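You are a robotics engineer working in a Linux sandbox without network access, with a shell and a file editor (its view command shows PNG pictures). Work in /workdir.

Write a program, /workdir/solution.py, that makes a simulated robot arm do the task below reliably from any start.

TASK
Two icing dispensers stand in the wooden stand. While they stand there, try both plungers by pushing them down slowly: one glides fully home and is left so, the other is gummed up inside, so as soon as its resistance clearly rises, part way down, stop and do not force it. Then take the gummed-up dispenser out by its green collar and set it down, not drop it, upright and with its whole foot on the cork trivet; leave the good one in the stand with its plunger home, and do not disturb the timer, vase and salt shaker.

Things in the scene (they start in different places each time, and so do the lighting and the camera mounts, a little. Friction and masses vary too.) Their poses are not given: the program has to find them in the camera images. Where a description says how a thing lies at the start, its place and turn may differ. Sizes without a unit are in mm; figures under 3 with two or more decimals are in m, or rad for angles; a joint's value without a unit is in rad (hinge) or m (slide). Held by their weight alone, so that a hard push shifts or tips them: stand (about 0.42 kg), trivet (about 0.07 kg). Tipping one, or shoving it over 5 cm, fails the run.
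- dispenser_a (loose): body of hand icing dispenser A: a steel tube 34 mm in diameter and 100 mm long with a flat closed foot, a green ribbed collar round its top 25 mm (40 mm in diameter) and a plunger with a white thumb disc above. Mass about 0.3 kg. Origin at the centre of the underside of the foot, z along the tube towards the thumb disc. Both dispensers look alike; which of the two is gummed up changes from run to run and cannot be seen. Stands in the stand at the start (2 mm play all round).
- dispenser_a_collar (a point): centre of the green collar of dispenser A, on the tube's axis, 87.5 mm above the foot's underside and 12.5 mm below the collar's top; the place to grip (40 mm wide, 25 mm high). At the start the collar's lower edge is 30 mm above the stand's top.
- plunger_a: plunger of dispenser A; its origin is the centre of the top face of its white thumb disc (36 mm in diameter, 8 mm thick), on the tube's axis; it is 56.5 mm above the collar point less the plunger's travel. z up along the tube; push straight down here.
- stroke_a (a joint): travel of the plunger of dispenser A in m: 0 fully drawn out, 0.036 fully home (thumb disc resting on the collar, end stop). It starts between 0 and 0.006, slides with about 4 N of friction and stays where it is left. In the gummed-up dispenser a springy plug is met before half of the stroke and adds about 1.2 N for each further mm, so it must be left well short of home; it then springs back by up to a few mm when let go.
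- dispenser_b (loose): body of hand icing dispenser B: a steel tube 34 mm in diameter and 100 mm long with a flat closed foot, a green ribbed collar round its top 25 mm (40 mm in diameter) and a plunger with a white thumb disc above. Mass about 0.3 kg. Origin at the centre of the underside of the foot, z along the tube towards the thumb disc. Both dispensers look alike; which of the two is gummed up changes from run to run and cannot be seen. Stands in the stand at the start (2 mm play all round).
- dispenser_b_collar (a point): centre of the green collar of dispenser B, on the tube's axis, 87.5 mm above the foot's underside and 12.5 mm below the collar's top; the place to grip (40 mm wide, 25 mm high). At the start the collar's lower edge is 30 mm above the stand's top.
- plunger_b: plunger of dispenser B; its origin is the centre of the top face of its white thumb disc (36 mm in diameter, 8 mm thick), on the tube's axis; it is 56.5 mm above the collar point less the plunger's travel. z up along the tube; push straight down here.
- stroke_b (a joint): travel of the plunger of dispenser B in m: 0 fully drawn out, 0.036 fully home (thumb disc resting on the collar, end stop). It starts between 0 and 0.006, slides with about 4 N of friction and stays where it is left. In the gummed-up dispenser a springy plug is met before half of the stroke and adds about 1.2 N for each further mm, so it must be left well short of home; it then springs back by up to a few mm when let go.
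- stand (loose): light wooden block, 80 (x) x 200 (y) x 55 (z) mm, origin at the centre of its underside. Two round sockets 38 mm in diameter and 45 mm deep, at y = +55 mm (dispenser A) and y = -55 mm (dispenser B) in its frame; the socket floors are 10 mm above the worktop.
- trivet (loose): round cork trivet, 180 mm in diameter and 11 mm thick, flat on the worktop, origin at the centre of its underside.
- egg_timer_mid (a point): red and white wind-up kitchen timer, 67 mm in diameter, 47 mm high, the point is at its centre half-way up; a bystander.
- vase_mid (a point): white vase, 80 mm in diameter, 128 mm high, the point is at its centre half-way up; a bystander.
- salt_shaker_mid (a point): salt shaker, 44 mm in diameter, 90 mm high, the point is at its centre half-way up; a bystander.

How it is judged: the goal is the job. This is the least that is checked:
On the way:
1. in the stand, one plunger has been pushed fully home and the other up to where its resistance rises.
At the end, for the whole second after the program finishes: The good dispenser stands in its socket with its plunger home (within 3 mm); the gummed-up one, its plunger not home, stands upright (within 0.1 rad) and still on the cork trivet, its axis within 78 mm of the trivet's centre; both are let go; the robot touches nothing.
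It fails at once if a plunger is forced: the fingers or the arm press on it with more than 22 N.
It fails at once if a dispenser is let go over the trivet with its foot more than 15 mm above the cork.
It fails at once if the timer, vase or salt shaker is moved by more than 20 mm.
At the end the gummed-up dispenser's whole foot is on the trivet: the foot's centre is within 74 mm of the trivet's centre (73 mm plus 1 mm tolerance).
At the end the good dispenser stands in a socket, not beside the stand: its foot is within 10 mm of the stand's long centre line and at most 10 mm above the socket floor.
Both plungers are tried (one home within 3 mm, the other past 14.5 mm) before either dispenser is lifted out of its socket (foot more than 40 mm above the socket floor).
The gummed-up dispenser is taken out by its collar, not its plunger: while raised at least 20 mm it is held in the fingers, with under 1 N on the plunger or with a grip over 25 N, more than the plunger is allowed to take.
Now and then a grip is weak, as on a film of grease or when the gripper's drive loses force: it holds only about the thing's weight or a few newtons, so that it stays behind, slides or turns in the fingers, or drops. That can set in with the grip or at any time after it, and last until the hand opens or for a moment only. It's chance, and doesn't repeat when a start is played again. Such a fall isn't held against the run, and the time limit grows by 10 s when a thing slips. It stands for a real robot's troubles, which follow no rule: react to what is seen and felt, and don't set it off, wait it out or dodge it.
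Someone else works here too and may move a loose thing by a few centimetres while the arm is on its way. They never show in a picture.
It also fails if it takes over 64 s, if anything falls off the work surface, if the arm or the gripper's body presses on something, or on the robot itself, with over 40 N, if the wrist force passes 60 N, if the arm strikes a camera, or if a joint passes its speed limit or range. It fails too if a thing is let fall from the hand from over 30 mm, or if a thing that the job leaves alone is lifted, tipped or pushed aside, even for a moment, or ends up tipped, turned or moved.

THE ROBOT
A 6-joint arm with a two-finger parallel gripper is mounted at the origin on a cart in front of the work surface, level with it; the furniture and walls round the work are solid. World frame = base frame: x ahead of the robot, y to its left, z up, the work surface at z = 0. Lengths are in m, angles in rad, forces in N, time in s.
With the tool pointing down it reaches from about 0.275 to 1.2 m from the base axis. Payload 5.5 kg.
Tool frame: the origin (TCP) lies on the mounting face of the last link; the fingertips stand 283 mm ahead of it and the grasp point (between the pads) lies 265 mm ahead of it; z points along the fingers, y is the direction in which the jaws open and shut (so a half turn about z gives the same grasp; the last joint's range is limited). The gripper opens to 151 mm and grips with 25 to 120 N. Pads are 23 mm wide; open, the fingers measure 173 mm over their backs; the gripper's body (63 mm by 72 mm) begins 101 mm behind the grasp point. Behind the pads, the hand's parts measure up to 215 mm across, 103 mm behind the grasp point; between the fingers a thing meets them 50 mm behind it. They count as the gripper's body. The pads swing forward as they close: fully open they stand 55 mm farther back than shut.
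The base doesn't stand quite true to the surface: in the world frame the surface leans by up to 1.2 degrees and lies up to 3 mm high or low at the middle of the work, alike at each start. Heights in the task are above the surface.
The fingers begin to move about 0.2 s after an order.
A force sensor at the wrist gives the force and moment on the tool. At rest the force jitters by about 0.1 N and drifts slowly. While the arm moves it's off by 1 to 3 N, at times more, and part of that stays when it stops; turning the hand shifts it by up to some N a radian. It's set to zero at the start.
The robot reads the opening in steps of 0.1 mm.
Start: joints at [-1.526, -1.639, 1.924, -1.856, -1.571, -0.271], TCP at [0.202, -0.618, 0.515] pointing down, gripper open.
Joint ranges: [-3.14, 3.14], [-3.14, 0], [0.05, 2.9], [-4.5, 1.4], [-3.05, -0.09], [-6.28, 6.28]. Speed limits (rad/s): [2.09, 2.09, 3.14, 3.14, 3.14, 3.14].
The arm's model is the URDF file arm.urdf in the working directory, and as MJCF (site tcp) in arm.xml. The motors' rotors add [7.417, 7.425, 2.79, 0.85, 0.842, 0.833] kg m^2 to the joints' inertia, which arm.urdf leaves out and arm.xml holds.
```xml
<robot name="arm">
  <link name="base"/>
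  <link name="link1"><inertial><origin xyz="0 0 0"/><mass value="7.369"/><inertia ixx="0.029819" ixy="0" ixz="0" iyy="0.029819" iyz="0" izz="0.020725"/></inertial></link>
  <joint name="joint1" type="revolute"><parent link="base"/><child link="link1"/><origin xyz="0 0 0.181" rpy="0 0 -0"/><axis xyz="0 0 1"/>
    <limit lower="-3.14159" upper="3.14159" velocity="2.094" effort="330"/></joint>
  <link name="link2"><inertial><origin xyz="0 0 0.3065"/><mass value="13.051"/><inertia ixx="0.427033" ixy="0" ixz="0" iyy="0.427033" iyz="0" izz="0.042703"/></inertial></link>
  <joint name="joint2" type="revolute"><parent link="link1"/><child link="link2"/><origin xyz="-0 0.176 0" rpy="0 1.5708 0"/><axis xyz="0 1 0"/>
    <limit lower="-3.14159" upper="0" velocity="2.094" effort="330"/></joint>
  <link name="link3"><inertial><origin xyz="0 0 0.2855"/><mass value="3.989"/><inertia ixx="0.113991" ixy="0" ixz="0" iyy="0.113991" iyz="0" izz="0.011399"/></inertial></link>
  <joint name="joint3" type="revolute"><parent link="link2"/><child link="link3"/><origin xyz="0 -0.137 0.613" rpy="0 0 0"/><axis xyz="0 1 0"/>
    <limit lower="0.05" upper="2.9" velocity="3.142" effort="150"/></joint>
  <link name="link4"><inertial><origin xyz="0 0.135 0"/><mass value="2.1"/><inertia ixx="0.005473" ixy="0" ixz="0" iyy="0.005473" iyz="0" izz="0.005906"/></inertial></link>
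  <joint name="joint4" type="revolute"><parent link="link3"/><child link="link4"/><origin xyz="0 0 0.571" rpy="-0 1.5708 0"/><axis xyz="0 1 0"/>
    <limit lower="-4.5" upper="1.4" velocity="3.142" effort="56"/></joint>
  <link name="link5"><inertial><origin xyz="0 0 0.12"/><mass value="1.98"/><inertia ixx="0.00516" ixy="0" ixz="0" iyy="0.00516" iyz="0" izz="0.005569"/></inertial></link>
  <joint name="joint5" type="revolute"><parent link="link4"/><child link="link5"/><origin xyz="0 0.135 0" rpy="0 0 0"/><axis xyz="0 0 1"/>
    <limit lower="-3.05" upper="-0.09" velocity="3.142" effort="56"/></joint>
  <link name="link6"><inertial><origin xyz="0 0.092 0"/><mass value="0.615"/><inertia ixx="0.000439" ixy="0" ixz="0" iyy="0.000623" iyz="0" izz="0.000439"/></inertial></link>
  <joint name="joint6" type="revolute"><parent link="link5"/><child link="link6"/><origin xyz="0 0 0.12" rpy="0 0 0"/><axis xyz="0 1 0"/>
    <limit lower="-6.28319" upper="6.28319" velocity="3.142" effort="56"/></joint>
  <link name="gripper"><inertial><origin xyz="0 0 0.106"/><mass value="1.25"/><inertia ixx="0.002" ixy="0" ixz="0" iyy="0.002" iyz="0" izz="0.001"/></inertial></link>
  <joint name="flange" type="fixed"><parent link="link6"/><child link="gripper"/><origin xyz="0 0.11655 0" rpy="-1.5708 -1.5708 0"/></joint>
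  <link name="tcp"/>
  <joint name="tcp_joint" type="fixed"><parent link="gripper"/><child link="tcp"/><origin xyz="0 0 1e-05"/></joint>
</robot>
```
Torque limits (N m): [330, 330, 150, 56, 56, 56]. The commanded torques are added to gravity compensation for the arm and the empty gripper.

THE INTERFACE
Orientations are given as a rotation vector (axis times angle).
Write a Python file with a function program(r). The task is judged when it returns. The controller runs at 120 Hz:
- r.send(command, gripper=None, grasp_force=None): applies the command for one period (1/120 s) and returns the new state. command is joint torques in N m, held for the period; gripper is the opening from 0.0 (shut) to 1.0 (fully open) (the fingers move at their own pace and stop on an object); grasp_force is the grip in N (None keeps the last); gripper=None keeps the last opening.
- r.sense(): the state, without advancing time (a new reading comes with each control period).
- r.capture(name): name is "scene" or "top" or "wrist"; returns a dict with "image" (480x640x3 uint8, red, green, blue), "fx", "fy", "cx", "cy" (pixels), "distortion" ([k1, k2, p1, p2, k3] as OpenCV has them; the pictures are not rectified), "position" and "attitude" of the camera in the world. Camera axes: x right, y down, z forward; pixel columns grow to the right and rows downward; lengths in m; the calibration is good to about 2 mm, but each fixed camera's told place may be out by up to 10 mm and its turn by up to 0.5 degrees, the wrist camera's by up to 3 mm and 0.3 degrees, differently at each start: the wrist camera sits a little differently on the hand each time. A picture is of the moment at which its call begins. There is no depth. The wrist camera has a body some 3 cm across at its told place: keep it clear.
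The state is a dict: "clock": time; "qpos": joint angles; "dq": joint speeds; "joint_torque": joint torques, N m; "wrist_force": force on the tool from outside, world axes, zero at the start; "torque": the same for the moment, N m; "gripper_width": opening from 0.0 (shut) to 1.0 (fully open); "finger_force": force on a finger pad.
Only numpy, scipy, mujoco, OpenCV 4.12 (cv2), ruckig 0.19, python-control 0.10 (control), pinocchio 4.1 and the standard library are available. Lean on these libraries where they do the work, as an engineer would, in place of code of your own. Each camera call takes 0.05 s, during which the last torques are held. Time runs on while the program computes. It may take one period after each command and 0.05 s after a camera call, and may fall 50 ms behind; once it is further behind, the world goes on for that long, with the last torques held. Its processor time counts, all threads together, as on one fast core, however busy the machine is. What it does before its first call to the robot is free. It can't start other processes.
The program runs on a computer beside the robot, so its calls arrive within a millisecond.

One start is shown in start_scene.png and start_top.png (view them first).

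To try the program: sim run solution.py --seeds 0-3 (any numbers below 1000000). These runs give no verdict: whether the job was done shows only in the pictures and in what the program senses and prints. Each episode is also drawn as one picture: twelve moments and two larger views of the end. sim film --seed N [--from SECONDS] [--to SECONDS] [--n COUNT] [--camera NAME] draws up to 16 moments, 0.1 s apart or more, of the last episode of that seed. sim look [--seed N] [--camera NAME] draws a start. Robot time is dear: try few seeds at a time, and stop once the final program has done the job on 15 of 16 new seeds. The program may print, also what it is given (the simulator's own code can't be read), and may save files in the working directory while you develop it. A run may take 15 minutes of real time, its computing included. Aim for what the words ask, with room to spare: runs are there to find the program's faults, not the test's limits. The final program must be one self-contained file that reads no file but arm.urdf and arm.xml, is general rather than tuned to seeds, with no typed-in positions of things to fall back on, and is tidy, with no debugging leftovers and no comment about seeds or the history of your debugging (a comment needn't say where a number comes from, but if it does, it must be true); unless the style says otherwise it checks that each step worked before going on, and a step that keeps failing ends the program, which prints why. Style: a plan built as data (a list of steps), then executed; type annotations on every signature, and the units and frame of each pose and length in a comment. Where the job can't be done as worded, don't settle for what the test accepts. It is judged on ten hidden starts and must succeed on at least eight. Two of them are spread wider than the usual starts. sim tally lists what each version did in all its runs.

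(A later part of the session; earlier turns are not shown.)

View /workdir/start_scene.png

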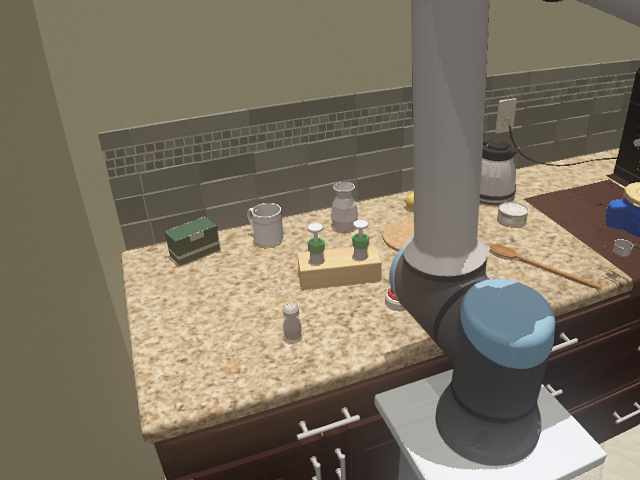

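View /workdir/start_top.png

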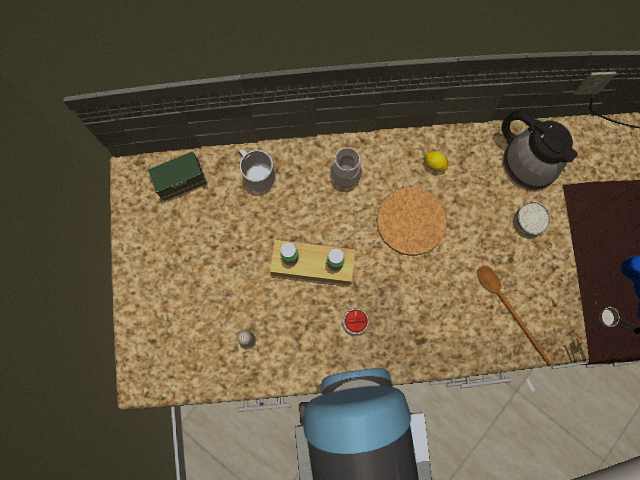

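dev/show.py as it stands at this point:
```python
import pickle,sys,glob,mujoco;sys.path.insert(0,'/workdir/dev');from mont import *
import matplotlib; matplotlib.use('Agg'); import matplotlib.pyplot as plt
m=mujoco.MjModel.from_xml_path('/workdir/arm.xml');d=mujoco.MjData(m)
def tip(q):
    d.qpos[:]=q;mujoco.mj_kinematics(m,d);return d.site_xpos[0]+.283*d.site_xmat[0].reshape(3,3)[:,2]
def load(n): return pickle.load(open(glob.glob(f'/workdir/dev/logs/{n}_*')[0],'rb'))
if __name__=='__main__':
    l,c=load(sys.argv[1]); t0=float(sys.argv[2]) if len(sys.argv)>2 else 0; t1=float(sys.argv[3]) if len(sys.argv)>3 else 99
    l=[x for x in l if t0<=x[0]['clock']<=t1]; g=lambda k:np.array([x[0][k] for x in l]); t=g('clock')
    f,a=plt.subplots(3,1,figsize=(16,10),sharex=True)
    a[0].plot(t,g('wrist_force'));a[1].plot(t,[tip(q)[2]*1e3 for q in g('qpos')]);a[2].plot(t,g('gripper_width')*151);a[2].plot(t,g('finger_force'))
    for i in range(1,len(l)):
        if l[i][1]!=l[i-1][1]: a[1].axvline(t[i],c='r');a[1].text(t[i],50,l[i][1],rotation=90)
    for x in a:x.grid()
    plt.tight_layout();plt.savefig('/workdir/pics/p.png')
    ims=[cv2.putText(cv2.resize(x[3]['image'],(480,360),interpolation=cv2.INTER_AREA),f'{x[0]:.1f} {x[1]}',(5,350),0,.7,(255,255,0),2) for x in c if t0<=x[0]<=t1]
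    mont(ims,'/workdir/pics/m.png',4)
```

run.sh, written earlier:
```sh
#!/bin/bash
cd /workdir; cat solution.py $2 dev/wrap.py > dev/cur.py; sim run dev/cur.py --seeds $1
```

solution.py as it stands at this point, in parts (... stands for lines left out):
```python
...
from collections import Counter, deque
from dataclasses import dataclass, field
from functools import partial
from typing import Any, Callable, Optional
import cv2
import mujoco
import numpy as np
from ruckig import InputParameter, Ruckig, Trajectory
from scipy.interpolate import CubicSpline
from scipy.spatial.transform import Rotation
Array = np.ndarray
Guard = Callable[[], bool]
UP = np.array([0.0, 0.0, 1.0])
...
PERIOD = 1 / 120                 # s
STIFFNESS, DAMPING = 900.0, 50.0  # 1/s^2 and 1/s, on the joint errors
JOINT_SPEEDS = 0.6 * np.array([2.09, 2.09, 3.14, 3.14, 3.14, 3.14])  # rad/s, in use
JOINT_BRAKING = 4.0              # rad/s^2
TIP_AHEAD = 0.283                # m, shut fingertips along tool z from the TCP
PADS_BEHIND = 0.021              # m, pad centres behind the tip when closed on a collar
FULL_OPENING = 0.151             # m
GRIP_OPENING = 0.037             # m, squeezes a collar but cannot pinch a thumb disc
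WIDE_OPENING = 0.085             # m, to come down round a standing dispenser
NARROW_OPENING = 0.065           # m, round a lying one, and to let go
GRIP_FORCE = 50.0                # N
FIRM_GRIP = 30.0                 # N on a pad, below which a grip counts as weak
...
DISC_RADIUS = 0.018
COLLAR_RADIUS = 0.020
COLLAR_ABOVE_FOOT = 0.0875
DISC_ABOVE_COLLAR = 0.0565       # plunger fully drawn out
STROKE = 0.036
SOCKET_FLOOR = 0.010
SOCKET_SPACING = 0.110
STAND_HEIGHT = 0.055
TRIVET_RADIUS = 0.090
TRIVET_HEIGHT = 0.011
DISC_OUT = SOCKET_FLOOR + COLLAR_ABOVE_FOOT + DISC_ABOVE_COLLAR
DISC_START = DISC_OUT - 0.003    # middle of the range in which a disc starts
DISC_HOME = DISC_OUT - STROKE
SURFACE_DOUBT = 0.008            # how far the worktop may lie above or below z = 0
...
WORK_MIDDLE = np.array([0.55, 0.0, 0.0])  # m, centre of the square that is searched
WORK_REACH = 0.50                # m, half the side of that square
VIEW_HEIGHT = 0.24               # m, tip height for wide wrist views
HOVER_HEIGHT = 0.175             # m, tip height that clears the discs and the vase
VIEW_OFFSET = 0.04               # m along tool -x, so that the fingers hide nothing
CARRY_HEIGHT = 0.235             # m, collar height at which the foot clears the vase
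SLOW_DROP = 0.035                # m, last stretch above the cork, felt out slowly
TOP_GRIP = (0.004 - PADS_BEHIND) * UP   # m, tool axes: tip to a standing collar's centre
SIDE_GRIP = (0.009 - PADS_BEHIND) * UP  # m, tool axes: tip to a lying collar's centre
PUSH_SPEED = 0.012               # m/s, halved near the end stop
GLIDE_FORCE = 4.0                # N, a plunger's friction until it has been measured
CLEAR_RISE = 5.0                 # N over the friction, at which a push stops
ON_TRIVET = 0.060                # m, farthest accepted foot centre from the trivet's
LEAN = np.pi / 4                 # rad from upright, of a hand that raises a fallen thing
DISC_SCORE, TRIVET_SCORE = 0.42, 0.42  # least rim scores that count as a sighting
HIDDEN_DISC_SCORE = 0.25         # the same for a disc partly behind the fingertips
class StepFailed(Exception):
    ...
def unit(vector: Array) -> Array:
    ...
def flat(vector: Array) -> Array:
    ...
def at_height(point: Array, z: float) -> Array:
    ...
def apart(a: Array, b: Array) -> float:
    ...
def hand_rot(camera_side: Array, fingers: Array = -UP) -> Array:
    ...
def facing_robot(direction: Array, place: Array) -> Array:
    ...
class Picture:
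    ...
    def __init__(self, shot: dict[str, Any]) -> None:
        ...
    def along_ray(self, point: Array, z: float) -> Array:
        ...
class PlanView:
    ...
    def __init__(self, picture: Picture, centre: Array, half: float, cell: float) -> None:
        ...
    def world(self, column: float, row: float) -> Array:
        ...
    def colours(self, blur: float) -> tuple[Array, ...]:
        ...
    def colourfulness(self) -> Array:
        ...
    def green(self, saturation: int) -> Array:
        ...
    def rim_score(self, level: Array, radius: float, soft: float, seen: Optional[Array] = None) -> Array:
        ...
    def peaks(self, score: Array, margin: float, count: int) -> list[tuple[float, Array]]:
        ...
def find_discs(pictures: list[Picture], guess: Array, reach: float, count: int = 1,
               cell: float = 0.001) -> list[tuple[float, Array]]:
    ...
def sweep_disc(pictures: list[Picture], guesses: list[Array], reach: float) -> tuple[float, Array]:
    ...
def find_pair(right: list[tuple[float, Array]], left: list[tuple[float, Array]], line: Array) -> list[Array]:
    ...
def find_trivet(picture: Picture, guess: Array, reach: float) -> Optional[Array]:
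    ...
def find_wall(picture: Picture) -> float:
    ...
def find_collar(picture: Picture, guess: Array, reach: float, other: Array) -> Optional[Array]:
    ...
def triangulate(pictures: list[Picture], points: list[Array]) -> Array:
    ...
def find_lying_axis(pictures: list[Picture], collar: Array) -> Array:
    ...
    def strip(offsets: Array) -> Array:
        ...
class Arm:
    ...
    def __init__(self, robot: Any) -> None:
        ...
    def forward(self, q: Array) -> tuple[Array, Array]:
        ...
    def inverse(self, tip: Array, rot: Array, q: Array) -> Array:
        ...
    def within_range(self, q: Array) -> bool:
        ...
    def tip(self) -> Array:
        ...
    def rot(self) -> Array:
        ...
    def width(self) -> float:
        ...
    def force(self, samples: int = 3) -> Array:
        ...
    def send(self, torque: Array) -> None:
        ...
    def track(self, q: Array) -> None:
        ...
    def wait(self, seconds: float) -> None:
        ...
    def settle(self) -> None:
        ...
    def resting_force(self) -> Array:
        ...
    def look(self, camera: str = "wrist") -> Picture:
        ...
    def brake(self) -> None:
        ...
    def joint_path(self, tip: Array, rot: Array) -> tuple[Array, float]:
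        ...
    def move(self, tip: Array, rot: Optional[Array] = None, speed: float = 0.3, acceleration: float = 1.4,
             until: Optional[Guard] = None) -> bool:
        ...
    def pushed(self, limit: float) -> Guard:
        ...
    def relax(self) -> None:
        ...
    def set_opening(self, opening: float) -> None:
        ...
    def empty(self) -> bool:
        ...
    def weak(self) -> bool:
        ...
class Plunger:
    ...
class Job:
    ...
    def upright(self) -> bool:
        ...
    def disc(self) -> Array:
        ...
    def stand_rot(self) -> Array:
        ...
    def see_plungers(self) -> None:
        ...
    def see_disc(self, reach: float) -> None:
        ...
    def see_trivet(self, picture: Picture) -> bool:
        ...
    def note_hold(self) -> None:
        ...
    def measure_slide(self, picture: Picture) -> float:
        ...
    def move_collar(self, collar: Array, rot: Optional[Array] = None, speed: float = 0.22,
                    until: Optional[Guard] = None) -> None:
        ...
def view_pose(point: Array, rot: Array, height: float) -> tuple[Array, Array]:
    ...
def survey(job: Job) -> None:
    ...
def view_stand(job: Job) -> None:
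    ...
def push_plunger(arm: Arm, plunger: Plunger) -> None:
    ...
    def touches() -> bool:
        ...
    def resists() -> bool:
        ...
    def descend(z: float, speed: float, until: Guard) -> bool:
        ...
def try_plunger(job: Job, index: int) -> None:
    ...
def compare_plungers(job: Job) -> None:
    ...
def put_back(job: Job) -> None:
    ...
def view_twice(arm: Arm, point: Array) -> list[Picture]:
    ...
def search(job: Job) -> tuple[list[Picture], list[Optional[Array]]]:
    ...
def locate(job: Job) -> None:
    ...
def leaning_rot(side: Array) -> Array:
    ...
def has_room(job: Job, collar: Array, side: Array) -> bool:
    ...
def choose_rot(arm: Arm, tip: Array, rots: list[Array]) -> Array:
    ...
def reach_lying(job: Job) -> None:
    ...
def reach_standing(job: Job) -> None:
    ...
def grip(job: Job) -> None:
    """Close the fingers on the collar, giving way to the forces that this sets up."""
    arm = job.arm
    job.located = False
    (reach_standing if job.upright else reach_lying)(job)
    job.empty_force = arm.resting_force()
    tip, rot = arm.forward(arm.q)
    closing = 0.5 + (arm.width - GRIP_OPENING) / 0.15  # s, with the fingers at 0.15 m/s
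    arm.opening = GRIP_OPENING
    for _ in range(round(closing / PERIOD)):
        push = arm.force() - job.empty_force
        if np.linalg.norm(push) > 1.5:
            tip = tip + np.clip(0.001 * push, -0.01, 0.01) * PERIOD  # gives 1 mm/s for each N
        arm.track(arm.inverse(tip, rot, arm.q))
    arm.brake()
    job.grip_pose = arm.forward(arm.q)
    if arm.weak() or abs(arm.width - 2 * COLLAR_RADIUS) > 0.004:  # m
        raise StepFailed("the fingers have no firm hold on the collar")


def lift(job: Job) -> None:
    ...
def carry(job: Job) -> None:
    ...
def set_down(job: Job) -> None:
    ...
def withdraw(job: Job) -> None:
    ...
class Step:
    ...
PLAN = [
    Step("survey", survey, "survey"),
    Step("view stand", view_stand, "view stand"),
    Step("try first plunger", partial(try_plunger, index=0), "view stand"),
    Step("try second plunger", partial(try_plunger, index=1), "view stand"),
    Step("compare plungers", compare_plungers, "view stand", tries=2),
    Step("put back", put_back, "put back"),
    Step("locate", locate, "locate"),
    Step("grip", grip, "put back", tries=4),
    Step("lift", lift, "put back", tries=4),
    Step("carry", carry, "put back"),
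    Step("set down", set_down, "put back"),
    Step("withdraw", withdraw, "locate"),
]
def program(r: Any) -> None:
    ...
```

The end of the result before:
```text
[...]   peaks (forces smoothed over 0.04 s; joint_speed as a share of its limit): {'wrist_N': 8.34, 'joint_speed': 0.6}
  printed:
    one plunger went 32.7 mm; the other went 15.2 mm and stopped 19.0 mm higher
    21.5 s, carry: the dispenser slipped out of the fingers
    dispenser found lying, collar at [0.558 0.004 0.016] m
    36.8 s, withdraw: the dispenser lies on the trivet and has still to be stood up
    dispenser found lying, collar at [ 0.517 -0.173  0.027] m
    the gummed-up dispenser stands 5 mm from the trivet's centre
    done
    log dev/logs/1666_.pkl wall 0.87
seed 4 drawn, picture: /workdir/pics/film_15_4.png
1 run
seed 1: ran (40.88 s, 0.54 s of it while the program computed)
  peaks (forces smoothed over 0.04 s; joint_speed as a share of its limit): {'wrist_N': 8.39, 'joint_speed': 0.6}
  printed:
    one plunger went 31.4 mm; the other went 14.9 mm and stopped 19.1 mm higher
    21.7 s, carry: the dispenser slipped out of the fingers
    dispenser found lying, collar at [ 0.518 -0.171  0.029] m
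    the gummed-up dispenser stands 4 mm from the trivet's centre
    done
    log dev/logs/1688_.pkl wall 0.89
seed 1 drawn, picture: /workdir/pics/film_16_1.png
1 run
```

```bash
cd /workdir; python3 dev/show.py 1643 17.5 28;  python3 -c "
import sys;sys.path.insert(0,'dev');from show import *
for n,a,b in((1643,18.05,18.5),(1483,21.22,21.6)):
 l,c=load(n)
 for x,_,g in l:
  if a<x['clock']<b: print(round(x['clock'],3),round(g*151,1),round(x['gripper_width']*151,2),round(x['finger_force'],2),np.round(x['wrist_force'],1),np.round(tip(x['qpos'])*1e3,2))
"
```

View /workdir/pics/p.png

```text
18.058 37.0 38.91 21.38 [-1.  -6.  10.4] [659.08 236.28  80.  ]
18.067 37.0 38.51 32.58 [1.1 1.  7.9] [659.19 236.31  80.19]
18.075 37.0 38.24 36.96 [ 2. -2.  0.] [659.2 236.3  80.3]
18.083 37.0 38.24 39.28 [ 2.3 -1.4 -1.3] [659.25 236.33  80.41]
18.092 37.0 38.24 40.24 [ 1.8 -0.7 -1.2] [659.21 236.31  80.4 ]
18.1 37.0 38.11 40.67 [ 1.5 -0.9 -0.7] [659.14 236.36  80.35]
18.108 37.0 38.11 41.47 [ 1.  -1.2  4.6] [659.12 236.31  80.3 ]
18.117 37.0 38.11 41.36 [ 0.7 -1.6  4. ] [659.15 236.3   80.3 ]
18.125 37.0 38.11 40.99 [ 2.  -1.5  1.7] [659.16 236.31  80.31]
18.133 37.0 38.11 40.88 [ 1.6 -1.  -0.1] [659.18 236.27  80.32]
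18.142 37.0 38.11 40.9 [ 1.3 -0.9 -0.4] [659.15 236.3   80.35]
18.15 37.0 38.11 40.91 [ 1.1 -1.2  0.3] [659.17 236.3   80.32]
18.158 37.0 38.11 40.97 [ 1.2 -1.3  2.1] [659.12 236.3   80.27]
18.167 37.0 38.11 41.08 [ 1.  -1.6  2.3] [659.17 236.3   80.31]
18.175 37.0 38.11 40.99 [ 1.4 -1.   0.8] [659.15 236.3   80.31]
18.183 37.0 38.11 40.79 [ 1.3 -1.  -1. ] [659.17 236.32  80.34]
18.192 37.0 38.11 40.8 [ 1.3 -1.1 -0.9] [659.17 236.3   80.34]
18.2 37.0 38.11 40.83 [ 1.6 -1.4  0.5] [659.17 236.32  80.34]
18.208 37.0 38.11 41.16 [ 0.7 -1.3  1.9] [659.12 236.31  80.3 ]
18.217 37.0 38.11 41.18 [ 1.  -1.5  1.9] [659.12 236.33  80.31]
18.225 37.0 38.11 41.13 [ 1.3 -1.3  0.4] [659.15 236.28  80.31]
18.233 37.0 38.11 40.65 [ 0.3 -3.8  0.3] [659.16 236.24  80.37]
18.242 37.0 38.11 40.53 [1.  0.1 1.8] [659.17 236.28  80.41]
18.25 37.0 38.11 40.3 [ 1.2 -2.2  0.1] [659.18 236.23  80.42]
18.258 37.0 38.11 40.51 [ 0.7 -1.7  1.5] [659.16 236.21  80.38]
18.267 37.0 38.11 40.61 [ 0.7 -1.   2.9] [659.14 236.23  80.38]
18.275 37.0 38.11 40.63 [ 0.9 -0.8  2.7] [659.13 236.22  80.35]
18.283 37.0 38.11 40.49 [ 0.9 -1.2  0.8] [659.16 236.23  80.4 ]
18.292 37.0 38.11 40.32 [ 1.3 -1.5 -0.2] [659.11 236.19  80.38]
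18.3 37.0 38.11 40.33 [ 0.9 -1.4  0.2] [659.1  236.21  80.41]
18.308 37.0 38.11 40.46 [ 0.5 -1.1  1.9] [659.05 236.22  80.36]
18.317 37.0 38.11 40.53 [ 0.7 -1.2  1.6] [659.06 236.22  80.37]
18.325 37.0 38.37 36.67 [ 1.5 -1.7 -1.2] [659.06 236.24  80.4 ]
18.333 37.0 38.64 29.16 [ 1.2 -1.7 -1.9] [659.04 236.23  80.36]
18.342 37.0 38.78 24.87 [ 1.  -1.5 -1. ] [659.   236.23  80.31]
18.35 37.0 38.78 24.91 [ 0.6 -1.1  0.6] [659.   236.22  80.34]
18.358 37.0 38.91 23.13 [ 1.2 -1.3 -0.6] [658.98 236.25  80.31]
18.367 37.0 38.91 21.5 [ 1.3 -1.6 -0.6] [658.98 236.22  80.32]
18.375 37.0 38.91 21.44 [ 1.  -1.2  0.3] [658.93 236.21  80.26]
18.383 37.0 39.05 20.76 [ 1.1 -1.4  0.3] [658.96 236.24  80.29]
18.392 37.0 39.05 20.15 [ 1.2 -1.3  0.4] [658.96 236.24  80.26]
18.4 37.0 39.05 20.17 [ 1.3 -1.4  0.4] [659.   236.22  80.26]
18.408 37.0 39.05 20.09 [ 1.3 -1.6 -0.4] [659.01 236.23  80.3 ]
18.417 37.0 39.05 20.01 [ 1.1 -1.4 -1. ] [658.99 236.23  80.28]
18.425 37.0 39.05 19.99 [ 1.5 -1.5 -1.1] [659.03 236.25  80.31]
18.433 37.0 39.05 19.85 [ 1.4 -1.2 -1. ] [659.   236.21  80.29]
18.442 37.0 39.05 19.62 [ 1.  -1.3 -0.9] [659.   236.22  80.29]
18.45 37.0 39.05 19.57 [ 1.1 -1.3 -0.5] [658.97 236.17  80.28]
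18.458 37.0 39.05 19.6 [ 1.4 -1.2 -0.1] [659.   236.18  80.3 ]
18.467 37.0 39.05 19.47 [ 1.2 -1.3 -0.4] [659.01 236.2   80.29]
18.475 37.0 39.05 19.47 [ 1.5 -1.6 -0.6] [658.97 236.21  80.25]
18.483 37.0 39.05 19.43 [ 1.5 -1.6 -0.7] [658.99 236.23  80.3 ]
18.492 37.0 39.05 19.46 [ 1.1 -1.4 -0.4] [658.98 236.24  80.28]
21.225 37.0 43.61 0.0 [ 1.4 -1.1 -0.2] [659.11 236.41  79.88]
21.233 37.0 42.27 2.44 [-0.1 -3.6  4.3] [659.13 236.34  79.9 ]
21.242 37.0 41.06 1.03 [ 1.  -4.5  2.1] [659.15 236.34  79.96]
21.25 37.0 39.72 6.64 [2.  3.9 3.2] [659.19 236.38  80.01]
21.258 37.0 38.78 24.64 [-0.9 -7.3 11.2] [659.27 236.23  80.1 ]
21.267 37.0 38.51 33.75 [0.9 0.7 6.7] [659.38 236.32  80.26]
21.275 37.0 38.24 37.57 [ 2.8 -0.9  1. ] [659.44 236.3   80.37]
21.283 37.0 38.24 39.46 [ 1.9 -0.6 -1.5] [659.4  236.29  80.39]
21.292 37.0 38.24 40.29 [ 1.3 -1.3 -1.4] [659.39 236.3   80.42]
21.3 37.0 38.11 40.69 [ 1.6 -1.5  0.3] [659.33 236.31  80.4 ]
21.308 37.0 38.11 41.4 [ 1.7 -1.6  4.9] [659.34 236.28  80.33]
21.317 37.0 38.11 41.33 [ 1.2 -1.9  3.8] [659.33 236.3   80.33]
21.325 37.0 38.11 40.94 [ 2.4 -1.6  1.7] [659.35 236.3   80.38]
21.333 37.0 38.11 40.78 [ 1.7 -0.8 -0.5] [659.35 236.31  80.38]
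21.342 37.0 38.11 40.8 [ 1.8 -0.8 -0.6] [659.37 236.25  80.39]
21.35 37.0 38.11 40.9 [ 1.6 -0.9  0.6] [659.34 236.28  80.37]
21.358 37.0 38.11 41.22 [ 1.8 -1.3  2.7] [659.3  236.27  80.34]
21.367 37.0 38.11 41.24 [ 1.3 -1.5  2.5] [659.32 236.32  80.37]
21.375 37.0 38.11 40.97 [ 1.6 -1.2  1.1] [659.35 236.31  80.38]
21.383 37.0 38.11 40.84 [ 1.9 -1.3 -0.3] [659.33 236.31  80.41]
21.392 37.0 38.11 40.85 [ 2.1 -1.3 -0.4] [659.31 236.3   80.4 ]
21.4 37.0 38.11 40.87 [ 1.7 -1.3  1. ] [659.28 236.32  80.37]
21.408 37.0 38.11 41.02 [ 1.2 -1.2  1.8] [659.31 236.32  80.36]
21.417 37.0 38.11 41.06 [ 1.5 -1.2  0.6] [659.3  236.31  80.37]
21.425 37.0 38.11 40.97 [ 2.  -1.7 -0.1] [659.33 236.3   80.4 ]
21.433 37.0 38.11 40.56 [ 1.  -3.9  0.8] [659.3  236.29  80.38]
21.442 37.0 38.11 40.67 [0.9 0.3 2.7] [659.32 236.29  80.41]
21.45 37.0 38.11 40.61 [ 1.5 -2.1  1.8] [659.33 236.26  80.41]
21.458 37.0 38.11 40.48 [ 1.4 -1.5  1. ] [659.34 236.24  80.4 ]
21.467 37.0 38.11 40.31 [ 1.2 -1.2 -0.5] [659.33 236.24  80.45]
21.475 37.0 38.11 40.23 [ 1.2 -2.  -0.3] [659.25 236.25  80.38]
21.483 37.0 38.11 40.33 [ 1.2 -1.6  1.3] [659.26 236.25  80.42]
21.492 37.0 38.11 40.57 [ 0.7 -1.2  2.4] [659.25 236.24  80.4 ]
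21.5 37.0 38.11 40.58 [ 1.1 -1.3  2.1] [659.27 236.28  80.42]
21.508 37.0 38.11 40.59 [ 1.5 -1.5  1.6] [659.22 236.26  80.37]
21.517 37.0 38.37 35.33 [ 1.5 -1.7 -1.7] [659.23 236.25  80.41]
21.525 37.0 38.78 26.9 [ 1.  -1.9 -1.4] [659.23 236.23  80.42]
21.533 37.0 38.91 23.6 [ 1.  -1.5  0.5] [659.17 236.21  80.34]
21.542 37.0 38.91 23.15 [ 1.2 -0.9  1.4] [659.17 236.21  80.3 ]
21.55 37.0 39.05 21.15 [ 1.4 -1.2  0.4] [659.19 236.19  80.35]
21.558 37.0 39.05 20.22 [ 1.1 -1.4  0.1] [659.16 236.2   80.33]
21.567 37.0 39.05 19.94 [ 1.3 -1.2  0.1] [659.18 236.21  80.3 ]
21.575 37.0 39.05 19.14 [ 1.3 -1.3  0. ] [659.18 236.19  80.29]
21.583 37.0 39.05 18.71 [ 1.3 -1.3 -0.1] [659.16 236.19  80.29]
21.592 70.0 39.05 18.68 [ 1.2 -1.5 -0. ] [659.17 236.21  80.27]
```

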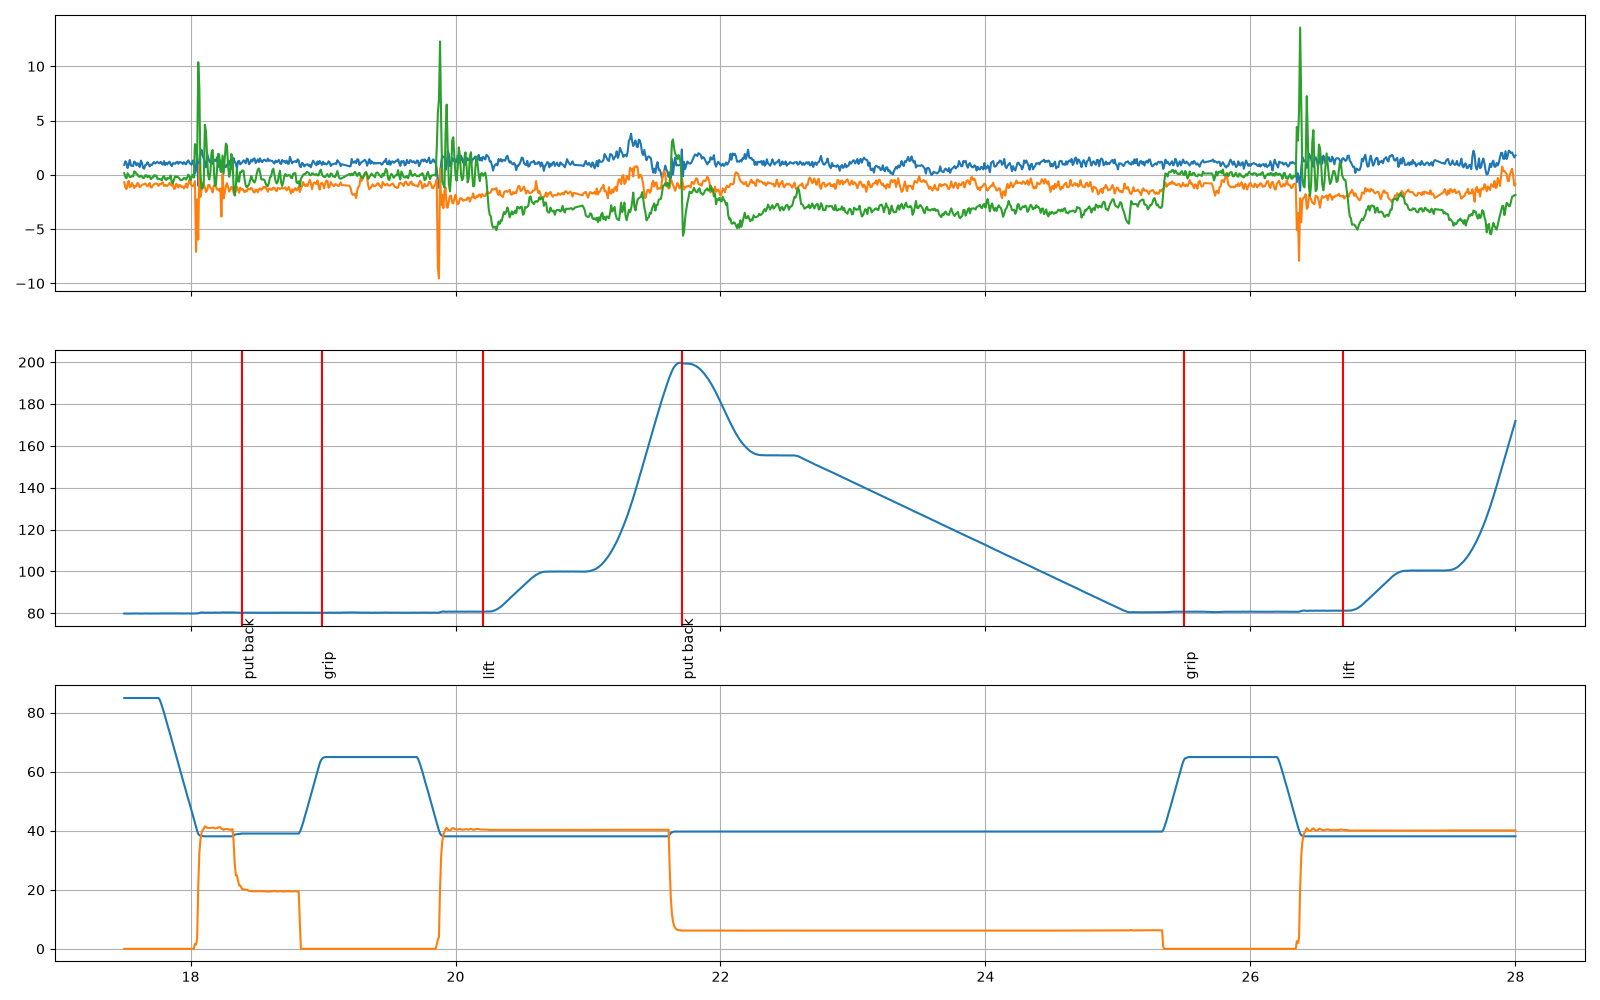

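```bash
cd /workdir; sed -i 's/np.clip(0.001 \* push, -0.01, 0.01) \* PERIOD  # gives 1 mm\/s for each N/np.clip(0.0005 * push, -0.01, 0.01) * PERIOD  # m; gives way by 0.5 mm\/s for each N/' solution.py; python3 dev/show.py 1666 21
```

View /workdir/pics/m.png

View /workdir/pics/p.png

View /workdir/pics/film_16_1.png

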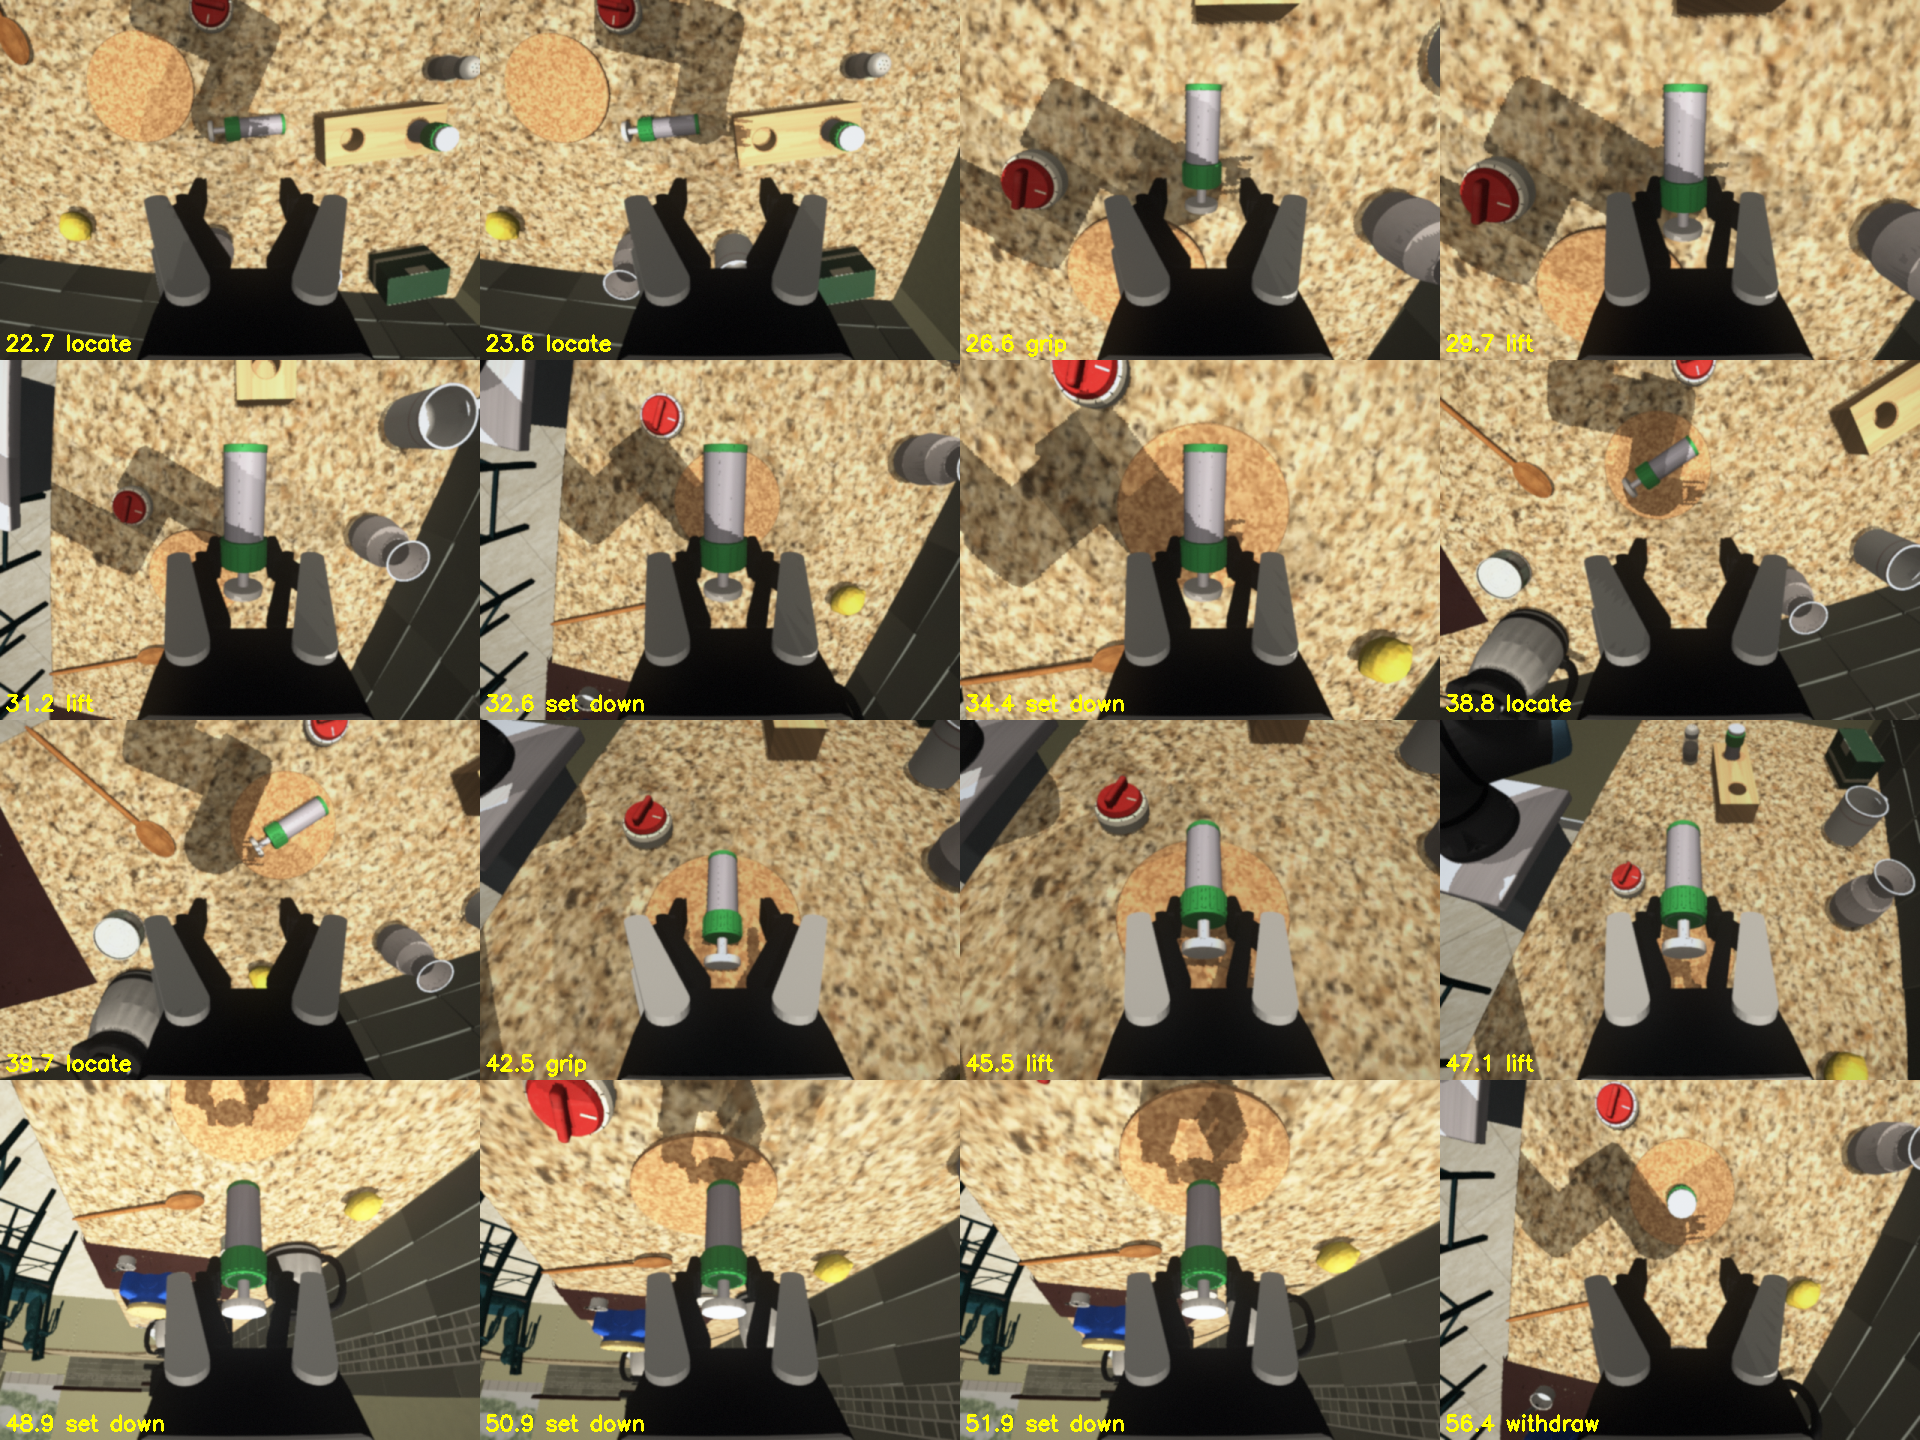

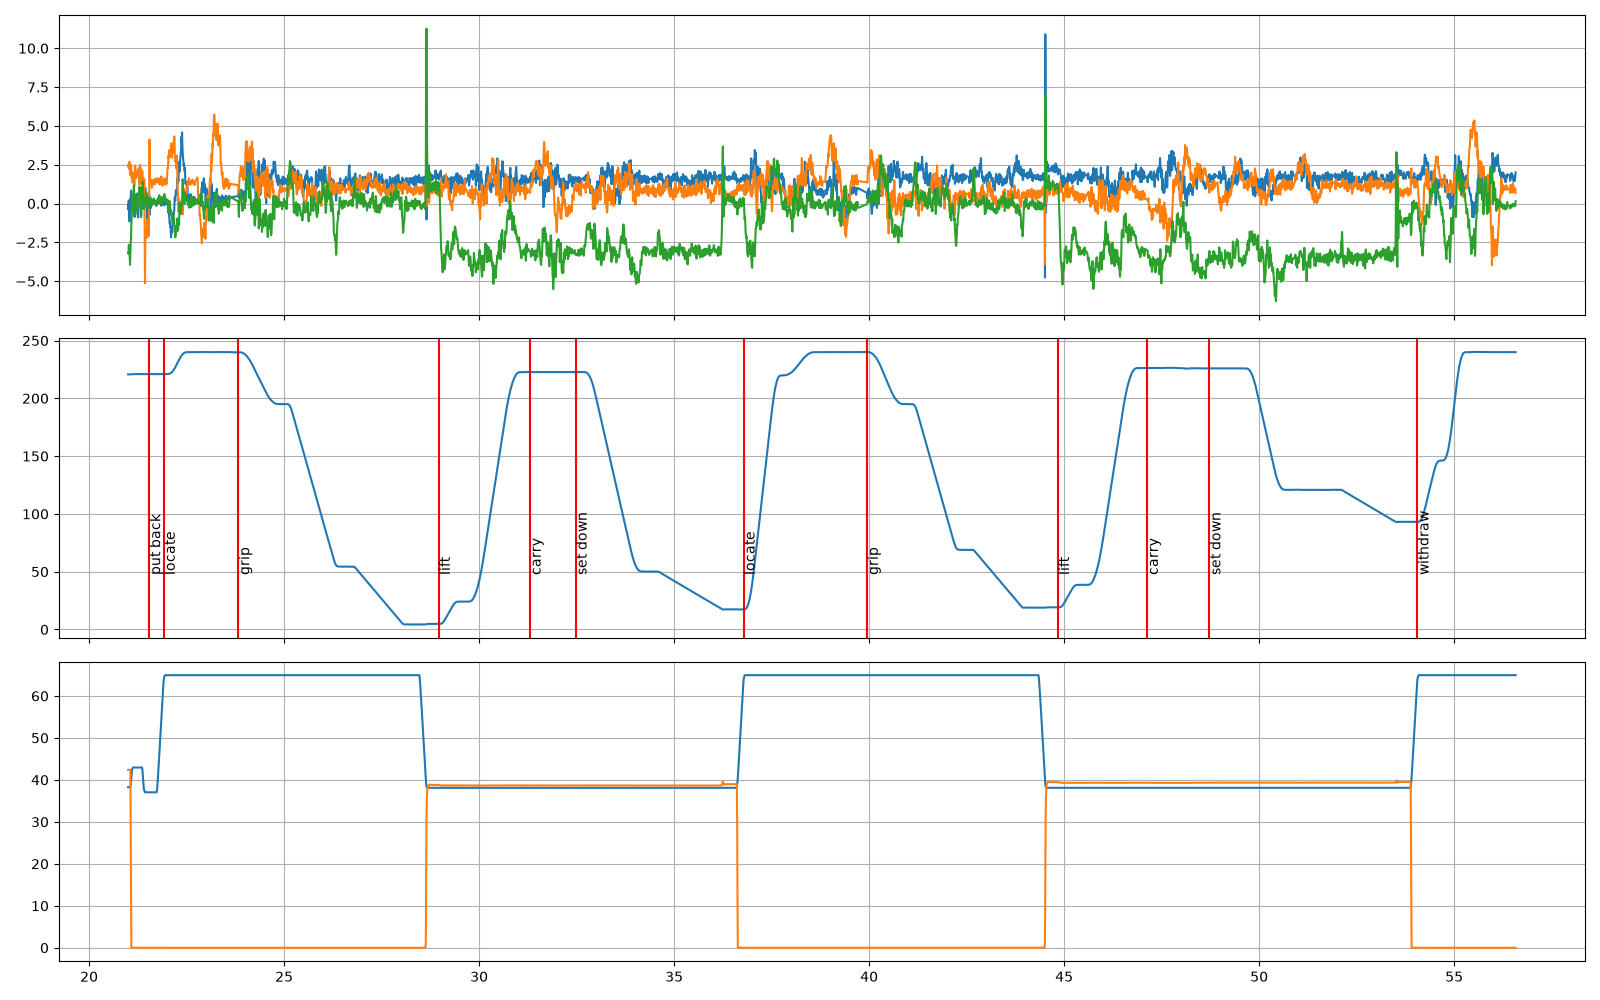

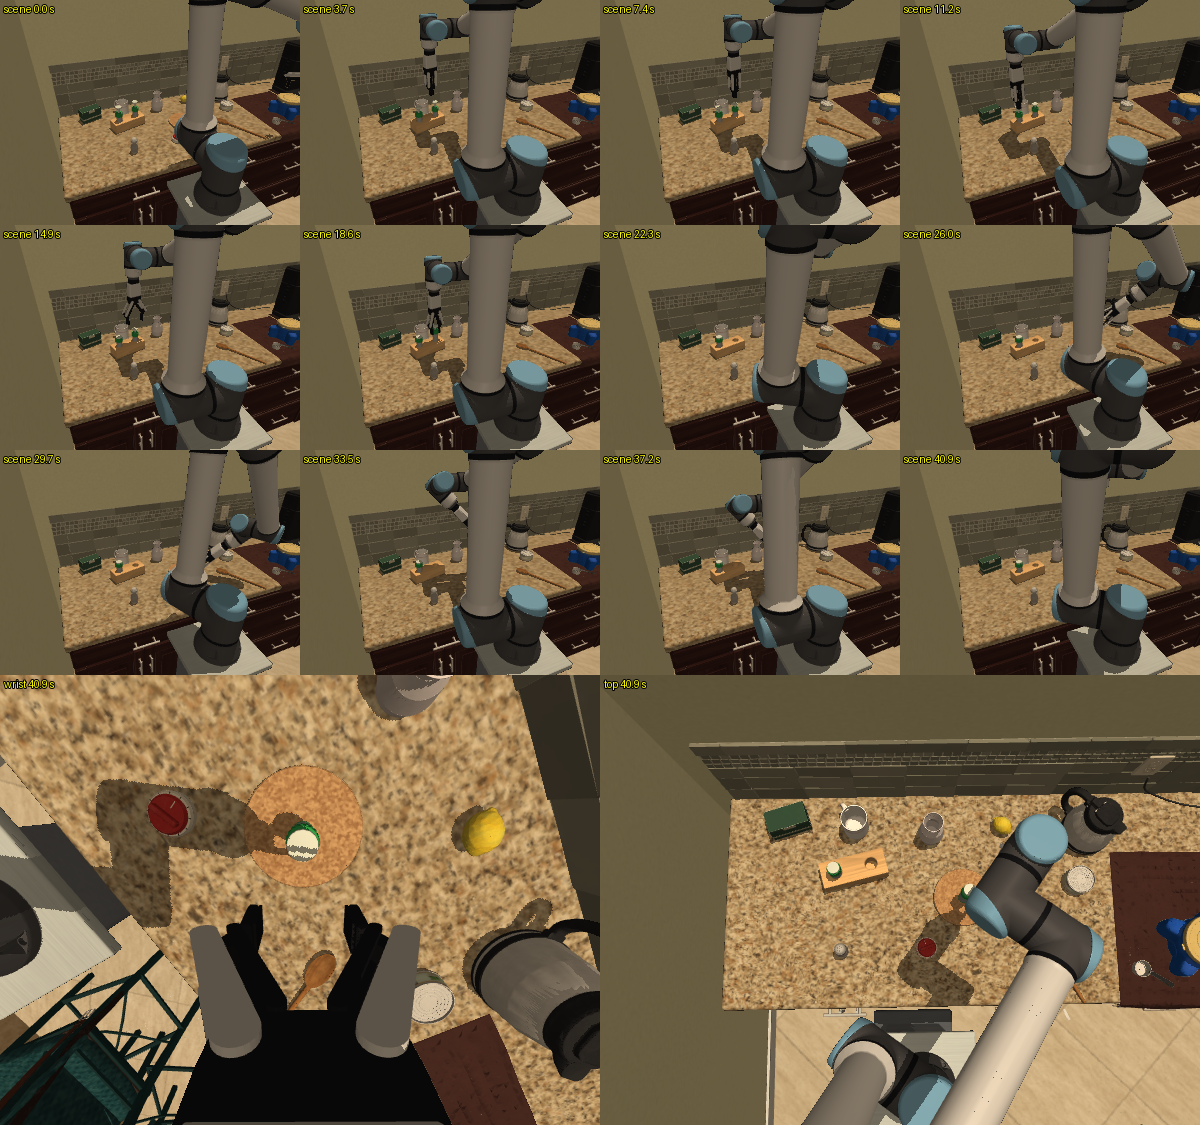

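```bash
cd /workdir; cat > dev/inj_move.py <<'E'

_I={'n':0}
_sp=Job.see_plungers
def _sp2(self):
    _sp(self); _I['n']+=1
    if _I['n']==3:
        for p in self.plungers: p.disc=p.disc+np.array([.015,.02,0])
Job.see_plungers=_sp2
def inject(R,g):
    if R.tag=='grip' and 'm' not in _I:
        _I['m']=1; R.job.collar=R.job.collar+np.array([-.02,.025,0]); R.job.good_collar=R.job.good_collar+np.array([-.02,.025,0])
    if R.tag=='set down' and 't' not in _I: _I['t']=R.log[-1][0]['clock']
    if 't' in _I and 0.7<R.log[-1][0]['clock']-_I['t']<0.95: return 0.041/0.151
    return g
E
cat > dev/inj_top.py <<'E'

_I={}
def inject(R,g):
    if R.tag=='lift' and 't' not in _I: _I['t']=R.log[-1][0]['clock']
    if 't' in _I and 1.25<R.log[-1][0]['clock']-_I['t']<1.5: return 0.041/0.151
    return g
E
dev/run.sh 9 dev/inj_move.py;  dev/run.sh 10 dev/inj_top.py
```

```text
seed 9: ran (41.75 s, 0.78 s of it while the program computed)
  peaks (forces smoothed over 0.04 s; joint_speed as a share of its limit): {'wrist_N': 8.63, 'joint_speed': 0.6}; upsets: ['trivet was moved 22 mm at 24.4 s']
  printed:
    8.7 s, try second plunger: the thumb disc is no longer under the fingers
    one plunger went 30.2 mm; the other went 14.1 mm and stopped 18.8 mm higher
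    25.0 s, set down: the dispenser slipped out of the fingers
    dispenser found standing, collar at [ 0.595 -0.084  0.097] m
    the gummed-up dispenser stands 2 mm from the trivet's centre
    done
    log dev/logs/1788_.pkl wall 0.9
seed 9 drawn, picture: /workdir/pics/film_17_9.png
1 run
seed 10: ran (40.14 s, 0.61 s of it while the program computed)
  peaks (forces smoothed over 0.04 s; joint_speed as a share of its limit): {'wrist_N': 8.32, 'joint_speed': 0.6}
  printed:
    one plunger went 34.1 mm; the other went 16.2 mm and stopped 16.5 mm higher
    19.7 s, lift: the grip has gone weak
    20.0 s, put back: the dispenser slipped out of the fingers
    dispenser found standing, collar at [0.596 0.144 0.09 ] m
    27.0 s, grip: the fingers have no firm hold on the collar
    the gummed-up dispenser stands 2 mm from the trivet's centre
    done
    log dev/logs/1809_.pkl wall 0.89
seed 10 drawn, picture: /workdir/pics/film_18_10.png
1 run
```

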